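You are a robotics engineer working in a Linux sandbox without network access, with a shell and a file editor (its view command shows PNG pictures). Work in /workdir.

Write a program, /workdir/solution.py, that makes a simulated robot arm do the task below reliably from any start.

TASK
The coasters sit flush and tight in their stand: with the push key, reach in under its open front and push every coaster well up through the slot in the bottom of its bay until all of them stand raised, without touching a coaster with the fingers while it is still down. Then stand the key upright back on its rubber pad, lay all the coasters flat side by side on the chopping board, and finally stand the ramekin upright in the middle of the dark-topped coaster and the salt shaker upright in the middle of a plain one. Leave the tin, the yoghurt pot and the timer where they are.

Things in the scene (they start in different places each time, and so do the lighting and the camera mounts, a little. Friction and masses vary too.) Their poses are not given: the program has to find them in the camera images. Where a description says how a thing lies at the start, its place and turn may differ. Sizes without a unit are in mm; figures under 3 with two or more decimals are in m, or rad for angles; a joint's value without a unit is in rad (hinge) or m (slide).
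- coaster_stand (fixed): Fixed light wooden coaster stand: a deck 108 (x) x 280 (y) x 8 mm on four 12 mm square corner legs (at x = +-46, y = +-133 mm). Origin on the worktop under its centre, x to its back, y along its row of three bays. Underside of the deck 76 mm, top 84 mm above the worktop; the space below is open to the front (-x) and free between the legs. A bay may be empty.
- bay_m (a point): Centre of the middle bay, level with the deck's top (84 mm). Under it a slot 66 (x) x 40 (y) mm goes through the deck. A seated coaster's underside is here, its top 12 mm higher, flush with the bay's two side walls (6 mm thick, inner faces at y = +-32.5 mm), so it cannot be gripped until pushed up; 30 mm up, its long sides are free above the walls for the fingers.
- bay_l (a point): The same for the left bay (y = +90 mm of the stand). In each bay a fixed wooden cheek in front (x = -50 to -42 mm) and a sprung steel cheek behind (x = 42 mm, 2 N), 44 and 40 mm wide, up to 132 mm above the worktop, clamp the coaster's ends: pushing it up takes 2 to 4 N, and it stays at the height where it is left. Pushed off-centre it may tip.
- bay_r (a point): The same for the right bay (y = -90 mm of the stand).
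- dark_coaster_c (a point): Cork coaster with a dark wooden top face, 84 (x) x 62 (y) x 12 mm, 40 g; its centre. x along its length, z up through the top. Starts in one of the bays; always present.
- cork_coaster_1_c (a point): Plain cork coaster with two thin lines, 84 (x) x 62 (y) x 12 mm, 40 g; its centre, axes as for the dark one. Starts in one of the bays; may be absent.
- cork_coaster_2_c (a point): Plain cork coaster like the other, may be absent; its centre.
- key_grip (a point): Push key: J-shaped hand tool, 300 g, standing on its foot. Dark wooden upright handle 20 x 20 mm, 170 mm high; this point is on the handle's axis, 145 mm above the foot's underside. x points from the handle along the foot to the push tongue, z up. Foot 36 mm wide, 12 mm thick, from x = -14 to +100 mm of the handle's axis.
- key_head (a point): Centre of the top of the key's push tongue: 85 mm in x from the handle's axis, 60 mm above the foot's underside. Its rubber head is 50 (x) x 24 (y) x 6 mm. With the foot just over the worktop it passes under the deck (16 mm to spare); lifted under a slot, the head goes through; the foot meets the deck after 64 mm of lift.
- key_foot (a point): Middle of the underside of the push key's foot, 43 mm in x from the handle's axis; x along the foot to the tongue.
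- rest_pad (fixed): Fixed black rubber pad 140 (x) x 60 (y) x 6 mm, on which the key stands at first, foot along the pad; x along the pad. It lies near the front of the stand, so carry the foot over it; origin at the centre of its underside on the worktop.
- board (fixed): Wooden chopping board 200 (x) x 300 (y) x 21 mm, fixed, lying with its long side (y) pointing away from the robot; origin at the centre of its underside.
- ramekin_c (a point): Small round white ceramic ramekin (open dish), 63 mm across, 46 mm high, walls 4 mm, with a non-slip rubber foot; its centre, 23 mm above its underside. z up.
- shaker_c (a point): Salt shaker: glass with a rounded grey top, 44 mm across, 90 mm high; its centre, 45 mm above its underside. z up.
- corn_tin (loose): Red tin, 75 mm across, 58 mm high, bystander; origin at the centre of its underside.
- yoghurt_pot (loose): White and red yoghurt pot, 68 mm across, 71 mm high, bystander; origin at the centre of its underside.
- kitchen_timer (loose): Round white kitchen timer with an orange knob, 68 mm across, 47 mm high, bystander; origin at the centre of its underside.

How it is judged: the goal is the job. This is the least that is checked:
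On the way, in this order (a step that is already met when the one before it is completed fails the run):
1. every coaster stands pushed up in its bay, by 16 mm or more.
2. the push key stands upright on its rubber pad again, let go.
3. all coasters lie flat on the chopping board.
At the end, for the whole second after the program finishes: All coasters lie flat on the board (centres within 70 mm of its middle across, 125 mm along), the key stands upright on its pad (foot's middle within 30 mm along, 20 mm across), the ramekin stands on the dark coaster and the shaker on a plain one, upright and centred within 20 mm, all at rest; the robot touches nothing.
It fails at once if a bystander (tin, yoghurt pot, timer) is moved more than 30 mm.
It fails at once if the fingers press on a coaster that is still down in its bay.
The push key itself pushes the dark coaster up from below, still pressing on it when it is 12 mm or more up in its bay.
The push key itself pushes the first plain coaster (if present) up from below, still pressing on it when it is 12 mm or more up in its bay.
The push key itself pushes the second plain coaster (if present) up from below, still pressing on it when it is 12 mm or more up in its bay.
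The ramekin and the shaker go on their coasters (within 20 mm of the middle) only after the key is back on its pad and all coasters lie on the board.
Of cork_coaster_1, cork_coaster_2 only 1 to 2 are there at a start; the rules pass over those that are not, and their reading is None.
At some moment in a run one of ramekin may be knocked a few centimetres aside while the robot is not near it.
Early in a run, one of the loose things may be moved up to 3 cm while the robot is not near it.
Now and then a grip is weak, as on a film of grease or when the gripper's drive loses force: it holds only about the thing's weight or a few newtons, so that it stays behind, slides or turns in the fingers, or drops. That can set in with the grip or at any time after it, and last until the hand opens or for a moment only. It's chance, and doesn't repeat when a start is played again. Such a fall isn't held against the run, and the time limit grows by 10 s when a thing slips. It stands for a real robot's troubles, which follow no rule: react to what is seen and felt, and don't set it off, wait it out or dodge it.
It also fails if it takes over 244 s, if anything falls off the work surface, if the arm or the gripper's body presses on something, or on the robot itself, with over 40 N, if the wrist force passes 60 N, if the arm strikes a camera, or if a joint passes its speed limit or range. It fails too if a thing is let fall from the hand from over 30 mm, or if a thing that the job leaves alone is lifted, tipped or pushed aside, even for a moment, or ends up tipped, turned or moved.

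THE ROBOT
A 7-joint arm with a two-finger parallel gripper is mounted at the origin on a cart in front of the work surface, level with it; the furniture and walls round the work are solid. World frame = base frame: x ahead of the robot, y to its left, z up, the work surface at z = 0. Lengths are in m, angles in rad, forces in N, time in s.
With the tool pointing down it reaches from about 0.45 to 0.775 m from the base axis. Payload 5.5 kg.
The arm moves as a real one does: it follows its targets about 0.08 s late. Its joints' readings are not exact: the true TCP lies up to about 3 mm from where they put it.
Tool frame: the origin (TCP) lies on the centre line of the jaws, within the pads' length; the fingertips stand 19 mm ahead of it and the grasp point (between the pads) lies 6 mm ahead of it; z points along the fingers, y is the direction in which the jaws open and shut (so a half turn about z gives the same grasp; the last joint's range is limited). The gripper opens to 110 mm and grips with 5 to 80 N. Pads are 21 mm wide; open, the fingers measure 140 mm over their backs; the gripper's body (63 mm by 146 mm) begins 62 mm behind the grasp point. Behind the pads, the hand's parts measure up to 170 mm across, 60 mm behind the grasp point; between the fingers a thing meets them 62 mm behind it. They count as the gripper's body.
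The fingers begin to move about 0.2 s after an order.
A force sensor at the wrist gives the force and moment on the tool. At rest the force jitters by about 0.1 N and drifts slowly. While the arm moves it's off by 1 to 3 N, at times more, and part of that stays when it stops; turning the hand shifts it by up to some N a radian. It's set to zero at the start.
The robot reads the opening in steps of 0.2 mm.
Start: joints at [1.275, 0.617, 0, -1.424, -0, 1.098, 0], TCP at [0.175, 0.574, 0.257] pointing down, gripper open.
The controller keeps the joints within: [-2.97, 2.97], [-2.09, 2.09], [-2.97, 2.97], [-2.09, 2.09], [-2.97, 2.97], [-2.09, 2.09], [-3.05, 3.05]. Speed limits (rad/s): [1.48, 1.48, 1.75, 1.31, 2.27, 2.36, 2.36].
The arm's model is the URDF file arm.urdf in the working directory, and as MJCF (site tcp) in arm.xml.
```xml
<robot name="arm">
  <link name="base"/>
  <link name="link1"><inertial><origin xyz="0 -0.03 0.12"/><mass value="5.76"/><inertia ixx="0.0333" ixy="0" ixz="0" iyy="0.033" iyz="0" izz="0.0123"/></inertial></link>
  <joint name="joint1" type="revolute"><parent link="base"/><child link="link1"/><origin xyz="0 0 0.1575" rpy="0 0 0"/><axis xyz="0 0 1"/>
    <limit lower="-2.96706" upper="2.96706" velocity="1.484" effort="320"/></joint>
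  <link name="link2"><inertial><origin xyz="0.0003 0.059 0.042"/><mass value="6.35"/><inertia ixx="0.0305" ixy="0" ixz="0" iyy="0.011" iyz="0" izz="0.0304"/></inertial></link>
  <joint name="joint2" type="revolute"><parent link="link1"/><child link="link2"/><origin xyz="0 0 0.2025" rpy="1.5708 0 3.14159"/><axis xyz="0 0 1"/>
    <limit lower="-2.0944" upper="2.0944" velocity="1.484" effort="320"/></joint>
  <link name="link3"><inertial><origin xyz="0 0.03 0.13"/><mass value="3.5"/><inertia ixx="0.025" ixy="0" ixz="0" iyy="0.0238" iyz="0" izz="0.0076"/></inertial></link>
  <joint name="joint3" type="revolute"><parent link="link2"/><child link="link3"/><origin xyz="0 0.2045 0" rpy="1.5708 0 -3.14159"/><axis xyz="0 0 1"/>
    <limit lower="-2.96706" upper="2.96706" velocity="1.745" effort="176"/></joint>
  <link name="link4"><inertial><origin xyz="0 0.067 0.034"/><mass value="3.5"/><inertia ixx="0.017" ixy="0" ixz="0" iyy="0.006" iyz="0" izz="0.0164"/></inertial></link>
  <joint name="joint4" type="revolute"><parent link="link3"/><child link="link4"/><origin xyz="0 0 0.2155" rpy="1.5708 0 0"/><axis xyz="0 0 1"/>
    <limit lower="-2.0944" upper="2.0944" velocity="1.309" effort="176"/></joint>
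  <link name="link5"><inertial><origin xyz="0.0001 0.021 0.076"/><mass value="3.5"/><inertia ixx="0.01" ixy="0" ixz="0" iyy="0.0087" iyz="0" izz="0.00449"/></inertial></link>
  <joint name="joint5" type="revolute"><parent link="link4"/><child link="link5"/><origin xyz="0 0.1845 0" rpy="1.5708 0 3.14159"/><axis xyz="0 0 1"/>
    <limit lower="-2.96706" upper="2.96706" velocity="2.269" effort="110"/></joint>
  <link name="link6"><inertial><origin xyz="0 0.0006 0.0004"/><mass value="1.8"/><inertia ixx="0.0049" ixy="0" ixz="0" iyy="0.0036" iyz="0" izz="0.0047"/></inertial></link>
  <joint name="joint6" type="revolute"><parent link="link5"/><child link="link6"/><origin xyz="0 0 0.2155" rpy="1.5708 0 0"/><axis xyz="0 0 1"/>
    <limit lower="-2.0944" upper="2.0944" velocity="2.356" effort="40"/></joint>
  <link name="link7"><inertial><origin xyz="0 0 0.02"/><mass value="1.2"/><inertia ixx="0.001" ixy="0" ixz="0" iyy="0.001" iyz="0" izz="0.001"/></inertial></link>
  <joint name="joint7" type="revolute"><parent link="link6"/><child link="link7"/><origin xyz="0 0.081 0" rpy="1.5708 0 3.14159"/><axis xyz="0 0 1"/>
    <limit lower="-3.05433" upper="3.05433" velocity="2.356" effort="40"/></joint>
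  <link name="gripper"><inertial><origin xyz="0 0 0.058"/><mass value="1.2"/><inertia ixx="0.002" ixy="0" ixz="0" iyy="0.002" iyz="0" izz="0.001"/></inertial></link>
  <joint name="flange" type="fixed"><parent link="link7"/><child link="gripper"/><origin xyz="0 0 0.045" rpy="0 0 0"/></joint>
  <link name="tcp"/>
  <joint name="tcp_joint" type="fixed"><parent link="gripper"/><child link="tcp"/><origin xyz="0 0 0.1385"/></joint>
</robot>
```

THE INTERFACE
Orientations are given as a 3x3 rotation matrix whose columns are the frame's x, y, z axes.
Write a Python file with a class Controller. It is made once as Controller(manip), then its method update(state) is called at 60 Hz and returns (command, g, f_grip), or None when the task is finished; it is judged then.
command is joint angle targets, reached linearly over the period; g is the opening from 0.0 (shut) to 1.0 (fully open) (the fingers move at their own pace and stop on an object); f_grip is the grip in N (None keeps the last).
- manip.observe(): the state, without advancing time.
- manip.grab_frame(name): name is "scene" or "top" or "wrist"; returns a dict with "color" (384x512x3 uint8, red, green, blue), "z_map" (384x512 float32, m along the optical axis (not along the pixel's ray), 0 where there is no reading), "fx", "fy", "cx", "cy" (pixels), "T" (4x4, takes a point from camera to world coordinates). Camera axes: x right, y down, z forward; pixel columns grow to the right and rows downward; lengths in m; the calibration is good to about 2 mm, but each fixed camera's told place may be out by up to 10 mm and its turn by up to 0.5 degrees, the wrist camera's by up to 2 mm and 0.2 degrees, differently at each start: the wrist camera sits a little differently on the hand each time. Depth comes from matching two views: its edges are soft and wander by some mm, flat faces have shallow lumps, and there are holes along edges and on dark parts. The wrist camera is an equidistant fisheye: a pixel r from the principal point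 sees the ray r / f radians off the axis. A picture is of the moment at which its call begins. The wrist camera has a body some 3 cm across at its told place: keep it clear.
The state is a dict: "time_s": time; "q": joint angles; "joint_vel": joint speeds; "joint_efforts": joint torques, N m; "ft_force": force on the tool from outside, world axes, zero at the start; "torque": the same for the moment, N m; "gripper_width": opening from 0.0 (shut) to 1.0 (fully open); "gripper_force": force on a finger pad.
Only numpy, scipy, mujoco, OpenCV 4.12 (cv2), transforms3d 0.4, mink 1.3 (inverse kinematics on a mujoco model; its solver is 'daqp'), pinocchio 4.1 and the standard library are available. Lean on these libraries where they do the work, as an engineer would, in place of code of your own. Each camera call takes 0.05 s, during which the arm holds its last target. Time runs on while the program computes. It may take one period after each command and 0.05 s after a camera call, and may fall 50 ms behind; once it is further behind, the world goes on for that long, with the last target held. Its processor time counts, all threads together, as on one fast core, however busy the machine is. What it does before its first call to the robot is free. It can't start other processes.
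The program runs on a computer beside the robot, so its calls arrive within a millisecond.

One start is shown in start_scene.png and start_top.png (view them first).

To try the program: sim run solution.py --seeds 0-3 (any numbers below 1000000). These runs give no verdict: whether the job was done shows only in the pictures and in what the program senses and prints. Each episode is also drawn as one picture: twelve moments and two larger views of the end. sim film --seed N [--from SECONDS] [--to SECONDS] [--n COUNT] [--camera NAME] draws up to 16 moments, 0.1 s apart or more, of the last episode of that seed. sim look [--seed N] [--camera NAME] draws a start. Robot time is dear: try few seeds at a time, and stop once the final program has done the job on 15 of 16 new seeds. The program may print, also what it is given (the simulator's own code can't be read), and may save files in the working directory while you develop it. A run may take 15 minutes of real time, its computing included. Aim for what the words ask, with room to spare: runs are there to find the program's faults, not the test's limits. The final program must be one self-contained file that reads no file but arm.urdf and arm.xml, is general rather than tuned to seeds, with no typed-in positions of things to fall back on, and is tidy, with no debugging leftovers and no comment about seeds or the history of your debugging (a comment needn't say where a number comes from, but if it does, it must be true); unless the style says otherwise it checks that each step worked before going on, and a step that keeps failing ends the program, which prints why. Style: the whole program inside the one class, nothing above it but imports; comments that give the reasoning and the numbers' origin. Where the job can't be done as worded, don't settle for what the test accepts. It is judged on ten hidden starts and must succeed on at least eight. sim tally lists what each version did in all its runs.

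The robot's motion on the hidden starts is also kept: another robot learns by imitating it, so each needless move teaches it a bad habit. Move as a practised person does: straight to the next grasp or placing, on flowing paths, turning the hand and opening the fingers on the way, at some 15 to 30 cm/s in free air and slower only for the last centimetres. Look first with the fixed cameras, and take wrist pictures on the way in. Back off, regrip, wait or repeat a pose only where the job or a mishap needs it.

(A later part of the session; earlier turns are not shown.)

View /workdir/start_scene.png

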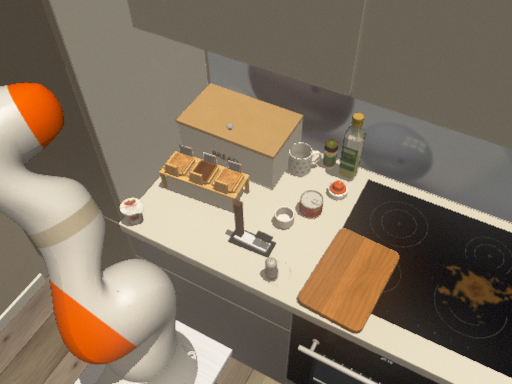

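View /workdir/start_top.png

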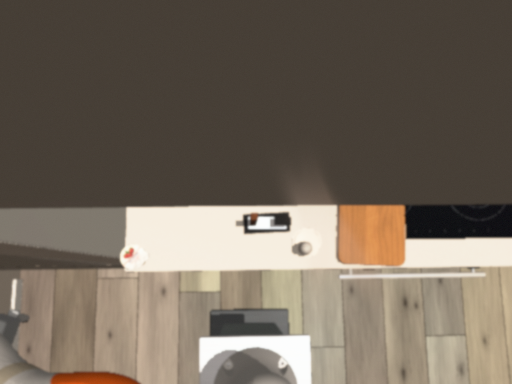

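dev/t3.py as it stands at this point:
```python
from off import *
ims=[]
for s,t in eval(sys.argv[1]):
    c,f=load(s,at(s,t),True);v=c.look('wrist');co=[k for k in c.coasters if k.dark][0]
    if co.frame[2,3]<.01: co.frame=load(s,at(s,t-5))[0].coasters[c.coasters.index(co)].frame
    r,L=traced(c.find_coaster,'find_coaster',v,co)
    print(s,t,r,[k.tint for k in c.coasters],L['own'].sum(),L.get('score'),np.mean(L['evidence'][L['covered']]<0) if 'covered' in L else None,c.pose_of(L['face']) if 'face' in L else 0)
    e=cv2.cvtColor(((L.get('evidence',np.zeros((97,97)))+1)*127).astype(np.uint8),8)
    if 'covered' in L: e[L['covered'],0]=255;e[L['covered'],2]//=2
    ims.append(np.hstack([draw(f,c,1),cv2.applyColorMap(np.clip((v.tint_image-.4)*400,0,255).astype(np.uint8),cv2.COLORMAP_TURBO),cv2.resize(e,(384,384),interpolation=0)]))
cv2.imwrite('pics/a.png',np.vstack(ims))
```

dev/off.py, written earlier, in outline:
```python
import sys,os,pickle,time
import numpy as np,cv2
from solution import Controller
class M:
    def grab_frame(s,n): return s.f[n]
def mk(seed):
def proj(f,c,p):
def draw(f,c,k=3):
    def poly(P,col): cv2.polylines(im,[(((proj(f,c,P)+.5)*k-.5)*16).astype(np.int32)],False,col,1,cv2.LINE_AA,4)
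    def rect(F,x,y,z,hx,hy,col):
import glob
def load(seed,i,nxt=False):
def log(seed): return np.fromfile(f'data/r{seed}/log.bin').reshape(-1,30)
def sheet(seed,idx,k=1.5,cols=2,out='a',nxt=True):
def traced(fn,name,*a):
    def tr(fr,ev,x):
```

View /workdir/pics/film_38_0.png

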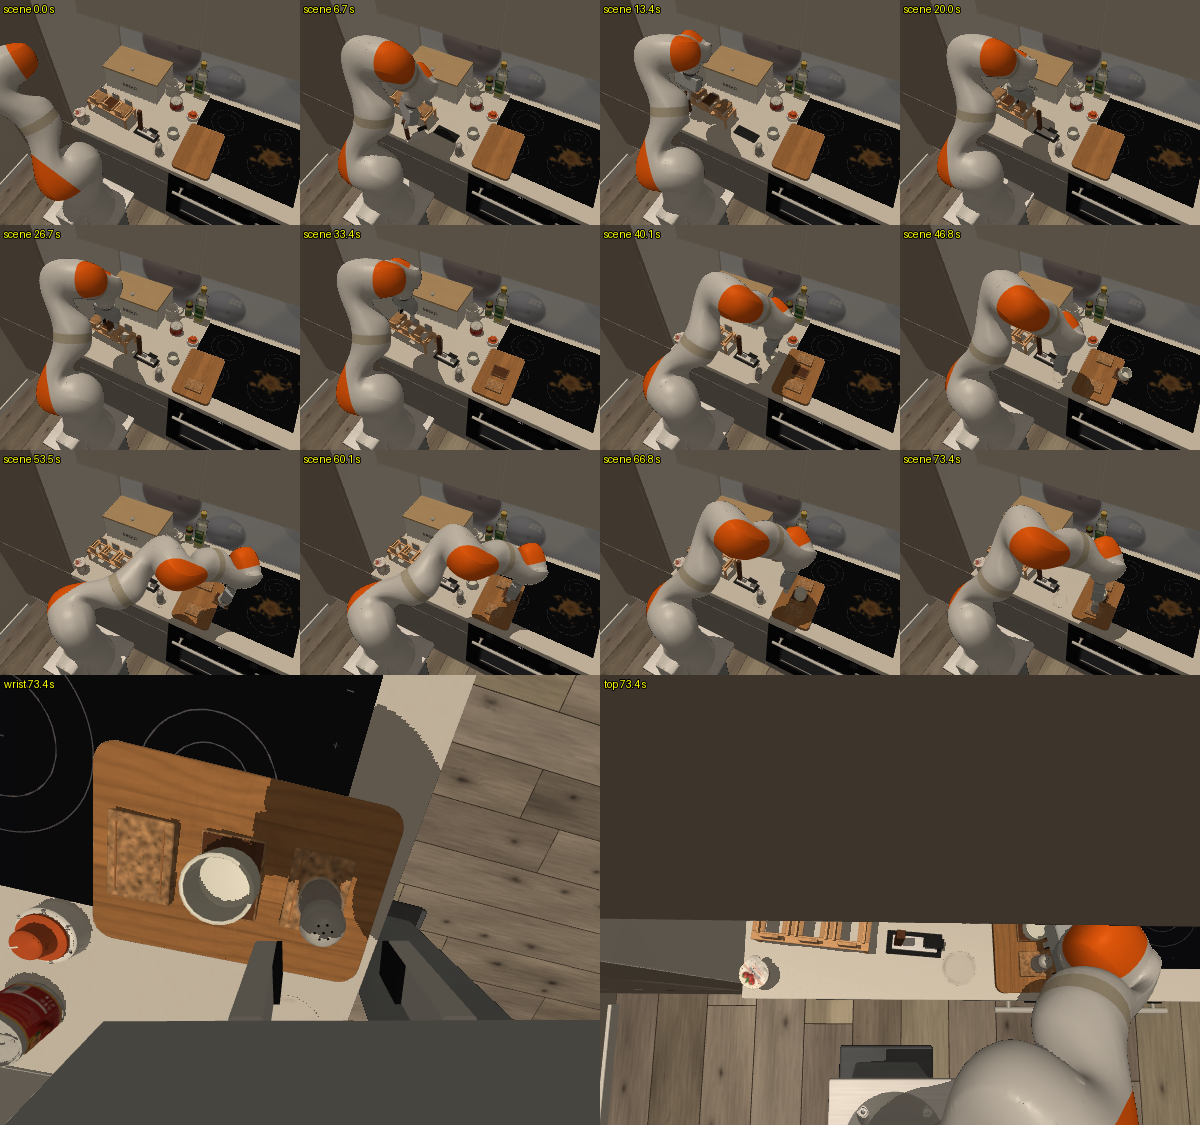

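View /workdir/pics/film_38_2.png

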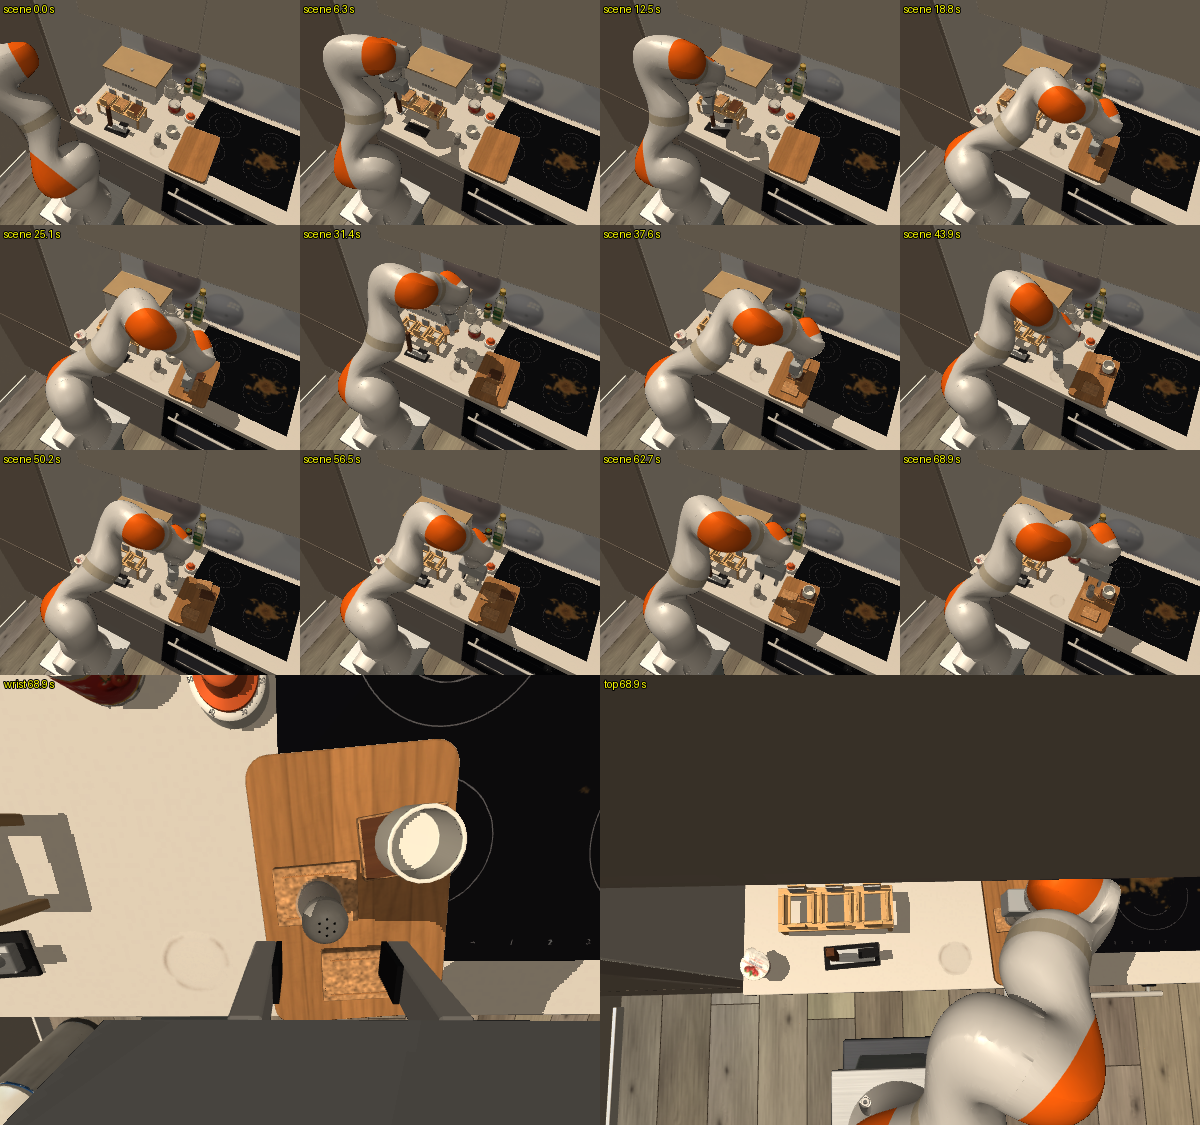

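```bash
cd /workdir/dev; cat >> off.py <<'E'
def motion(seed):
    import mujoco
    L=log(seed);m=mujoco.MjModel.from_xml_path('arm.xml');d=mujoco.MjData(m);P=[];Q=[]
    for r in L:
        d.qpos[:]=r[7:14];mujoco.mj_kinematics(m,d);P.append(d.site_xpos[0].copy())
        d.qpos[:]=r[14:21];mujoco.mj_kinematics(m,d);Q.append(d.site_xpos[0].copy())
    return L,np.array(P),np.array(Q)
E
python3 t3.py "[(2,59.7),(2,59.9),(2,60.5)]"; python3 - <<'E'
from off import *
for s in (0,2):
    L,P,Q=motion(s);e=np.linalg.norm(P-L[:,1:4],axis=1);v=np.abs(np.diff(L[:,14:21],axis=0))/np.diff(L[:,0])[:,None]/Controller.JOINT_SPEED
    print(s,'ikerr',e.max(),L[e.argmax(),0],'q4min',L[:,17].min(),'q6min',L[:,19].min(),'q7',abs(L[:,20]).max(),v.max(0),L[v.argmax(0),0])
    F=np.linalg.norm(L[:,21:24],axis=1);print(np.c_[L[F>8,0],L[F>8,21:24]])
    dt=np.diff(L[:,0]);print(np.c_[L[:-1,0],dt][dt>.075].round(2).tolist())
E
cd ..; sim film --seed 0 --from 44.4 --to 47.4 --n 16
```

View /workdir/pics/a.png

```text
2 59.7 False [np.float32(0.59574467), np.float32(0.7151899), np.float32(0.7134503)] 330 0.039194737 0.0192131747483989 [ 0.577  -0.3544  0.0345  0.      0.0042 -0.0042]
2 59.9 False [np.float32(0.59574467), np.float32(0.7151899), np.float32(0.7134503)] 274 0.028775772 0.027472527472527472 [ 0.5757 -0.3543  0.0345  0.      0.0046 -0.0046]
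2 60.5 False [np.float32(0.59574467), np.float32(0.7151899), np.float32(0.7134503)] 154 0.0075587984 0.03202195791399817 [ 0.5906 -0.4212  0.0348  0.      0.0045 -0.0068]
0 ikerr 0.02162945953343448 60.075 q4min -2.0506570826657105 q6min 0.43350199856129146 q7 1.6643536321138226 [0.5879 0.4577 0.0126 0.8529 0.3194 0.4901 0.5013] [ 2.5417 57.9417 29.5417 57.9417 57.1917 60.2917 57.1917]
[[ 3.675   1.6531 -7.5663 -2.1099]
 [15.6417  3.7195 -6.3343 -3.241 ]
 [22.725  -4.6214  2.2651 21.4016]
 [22.7417 -5.2975  2.9899 27.7089]
 [22.7583 -5.9801  3.5068 28.0446]
 [22.775  -4.9938  2.745  21.9395]
 [22.7917 -4.3924  2.4313 18.0003]
 [22.8083 -4.2928  2.0825 16.0599]
 [22.825  -3.8159  2.4634 14.7617]
 [22.8417 -3.639   1.9517 14.5208]
 [22.8583 -3.5172  2.0492 14.3108]
 [22.875  -3.8623  2.0714 14.2763]
 [22.8917 -3.579   2.01   14.4303]
 [22.9083 -3.8459  2.1177 14.162 ]
 [22.925  -3.5451  2.0452 14.3811]
 [29.5083 -2.542  -7.0965 -3.6737]
 [30.2417 -5.0138  2.2883 22.2155]
 [30.2583 -7.0071  3.9641 31.352 ]
 [30.275  -7.3979  3.8972 31.1644]
 [30.2917 -6.2245  3.3188 22.8617]
 [30.3083 -4.1682  1.8209 17.1537]
 [30.325  -3.7204  1.3294 14.2339]
 [30.3417 -3.05    1.1172 12.8706]
 [30.3583 -3.1336  0.8451 12.3107]
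 [30.375  -2.8719  1.059  12.1787]
 [30.3917 -2.9774  0.86   12.123 ]
 [30.4083 -2.9597  0.9106 12.0897]
 [30.425  -2.9281  1.089  12.1044]
 [30.4417 -2.9117  0.9457 12.3465]
 [37.4083  1.2214 -8.7481 -3.2572]
 [38.125  -2.0796 -0.2177 17.1825]
 [38.1417 -4.9982  2.0451 23.6125]
 [38.1583 -5.1599  2.0274 24.0034]
 [38.175  -4.5824  1.3079 17.7052]
 [38.1917 -3.1354  0.46   13.1007]
 [38.2083 -2.6694  0.2497 10.8117]
 [38.225  -2.8935  0.1128  9.8094]
 [38.2417 -2.4332 -0.1185  9.2848]
 [38.2583 -2.5305  0.3549  8.8529]
 [38.275  -2.4769  0.0353  8.6624]
 [38.2917 -2.2447  0.3326  8.791 ]
 [38.3083 -2.2425 -0.0635  8.6209]
 [38.325  -2.2092  0.1261  8.8518]
 [47.3583  2.121  -8.2137 -1.9439]
 [58.0417  0.5339 -8.7569 -1.7072]
 [69.9583  1.6709 -8.3424 -1.7487]]
[[0.0, 0.88], [12.89, 0.13], [50.08, 0.12]]
2 ikerr 4.777406559904593e-09 51.2417 q4min -2.0415759852835134 q6min 0.5123627630706347 q7 1.8304701373842258 [0.4571 0.3774 0.0115 0.8057 0.0044 0.2313 0.7044] [ 1.9917 53.275  24.925  53.2917 21.825  64.9917 12.0917]
[[13.075  -1.6855  3.3472 10.0425]
 [13.0917 -2.1312  1.4662 13.7164]
 [13.1083 -2.4925  0.7576 14.8055]
 [13.125  -2.7995  1.0189 15.2021]
 [13.1417 -2.942   0.8582 15.2366]
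 [13.1583 -3.3064  0.908  14.9849]
 [13.175  -3.1247  0.7385 15.0154]
 [13.1917 -3.1716  0.6699 14.6572]
 [13.2083 -3.1312  0.8236 14.7032]
 [13.225  -3.1955  0.841  14.7391]
 [13.2417 -3.4029  0.7725 14.4674]
 [18.0083 -2.0897 -7.8323 -3.1284]
 [18.7583 -5.3106  3.7399 21.6937]
 [18.775  -6.3869  4.8306 28.1525]
 [18.7917 -6.9188  4.8344 28.3431]
 [18.8083 -5.8632  4.0292 21.5394]
 [18.825  -5.002   3.6172 17.0601]
 [18.8417 -4.4689  3.2643 14.9359]
 [18.8583 -3.8889  2.9371 13.8331]
 [18.875  -3.6935  2.5466 12.7472]
 [18.8917 -3.492   2.5173 12.6327]
 [18.9083 -3.4177  2.2866 12.3798]
 [18.925  -3.43    2.3901 12.2511]
 [18.9417 -3.375   2.5476 12.4658]
 [18.9583 -3.4286  2.6046 12.6217]
 [25.6583 -1.9585  1.9203 16.4344]
 [25.675  -2.9667  3.0412 22.5049]
 [25.6917 -3.579   3.3036 23.8546]
 [25.7083 -3.4753  3.0068 19.1554]
 [25.725  -3.1753  2.7109 15.6602]
 [25.7417 -2.927   2.5388 13.9955]
 [25.7583 -2.6378  2.3046 12.7336]
 [25.775  -2.874   2.2446 12.1047]
 [25.7917 -2.9207  2.279  11.8766]
 [25.8083 -2.7336  2.3421 11.7109]
 [25.825  -2.8416  2.2653 11.6577]
 [25.8417 -2.5428  2.4225 11.5886]
 [25.8583 -2.5567  2.2123 11.6609]
 [33.225  -2.9052  1.421  10.5671]
 [33.2417 -3.6115  2.1125 14.2472]
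 [33.2583 -4.0254  2.325  14.1251]
 [33.275  -3.5504  1.8775 10.6374]
 [33.2917 -2.644   1.3126  8.4596]
 [35.975   8.4585 -1.2803 -1.0303]
 [42.475  -2.8044 -8.3463 -2.3247]
 [44.175  -1.6597  1.161  10.9377]
 [44.1917 -2.316   1.1464 12.8476]
 [44.2083 -2.5226  1.029  13.2351]
 [44.225  -2.7402  1.1512 13.775 ]
 [44.2417 -2.7855  1.3686 13.7493]
 [44.2583 -2.8132  1.2837 13.5192]
 [44.275  -2.8952  1.4882 13.4598]
 [44.2917 -2.7558  1.1277 13.1648]
 [44.3083 -3.0171  1.2739 13.3407]
 [44.325  -2.8747  1.5099 13.109 ]
 [49.5583 -2.2675 -0.1217  8.3118]
 [49.575  -3.9712  1.1031 13.3206]
 [49.5917 -4.7959  1.2946 14.6588]
 [49.6083 -5.3619  1.3781 15.518 ]
 [49.625  -5.6576  1.2544 15.3728]
 [49.6417 -5.4717  1.2535 15.4301]
 [49.6583 -5.6892  1.4508 15.4448]
 [49.675  -5.7268  1.3931 15.3042]
 [49.6917 -5.8964  1.5936 15.1576]
 [49.7083 -5.9049  1.4374 15.0689]
 [49.725  -5.7215  1.5256 14.9077]
 [49.7417 -5.9437  1.6035 15.0088]
 [54.225  -2.0793  1.0585  7.9614]
 [54.2417 -2.7308  1.4308  8.9464]
 [54.2583 -2.7904  1.5299  9.3515]
 [54.275  -3.0117  1.7607  9.3406]
 [54.2917 -2.5094  1.2895  8.7887]
 [54.3083 -2.3857  1.3459  8.4917]
 [54.325  -2.4487  1.2365  8.3728]
 [54.3417 -2.4765  1.1862  8.2341]
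 [54.3583 -2.295   1.0864  8.2779]
 [54.375  -2.3776  1.344   8.3294]
 [65.475   1.5639 -8.0691 -1.5737]]
[[0.0, 0.32]]
picture: /workdir/pics/part_2_0.png
```

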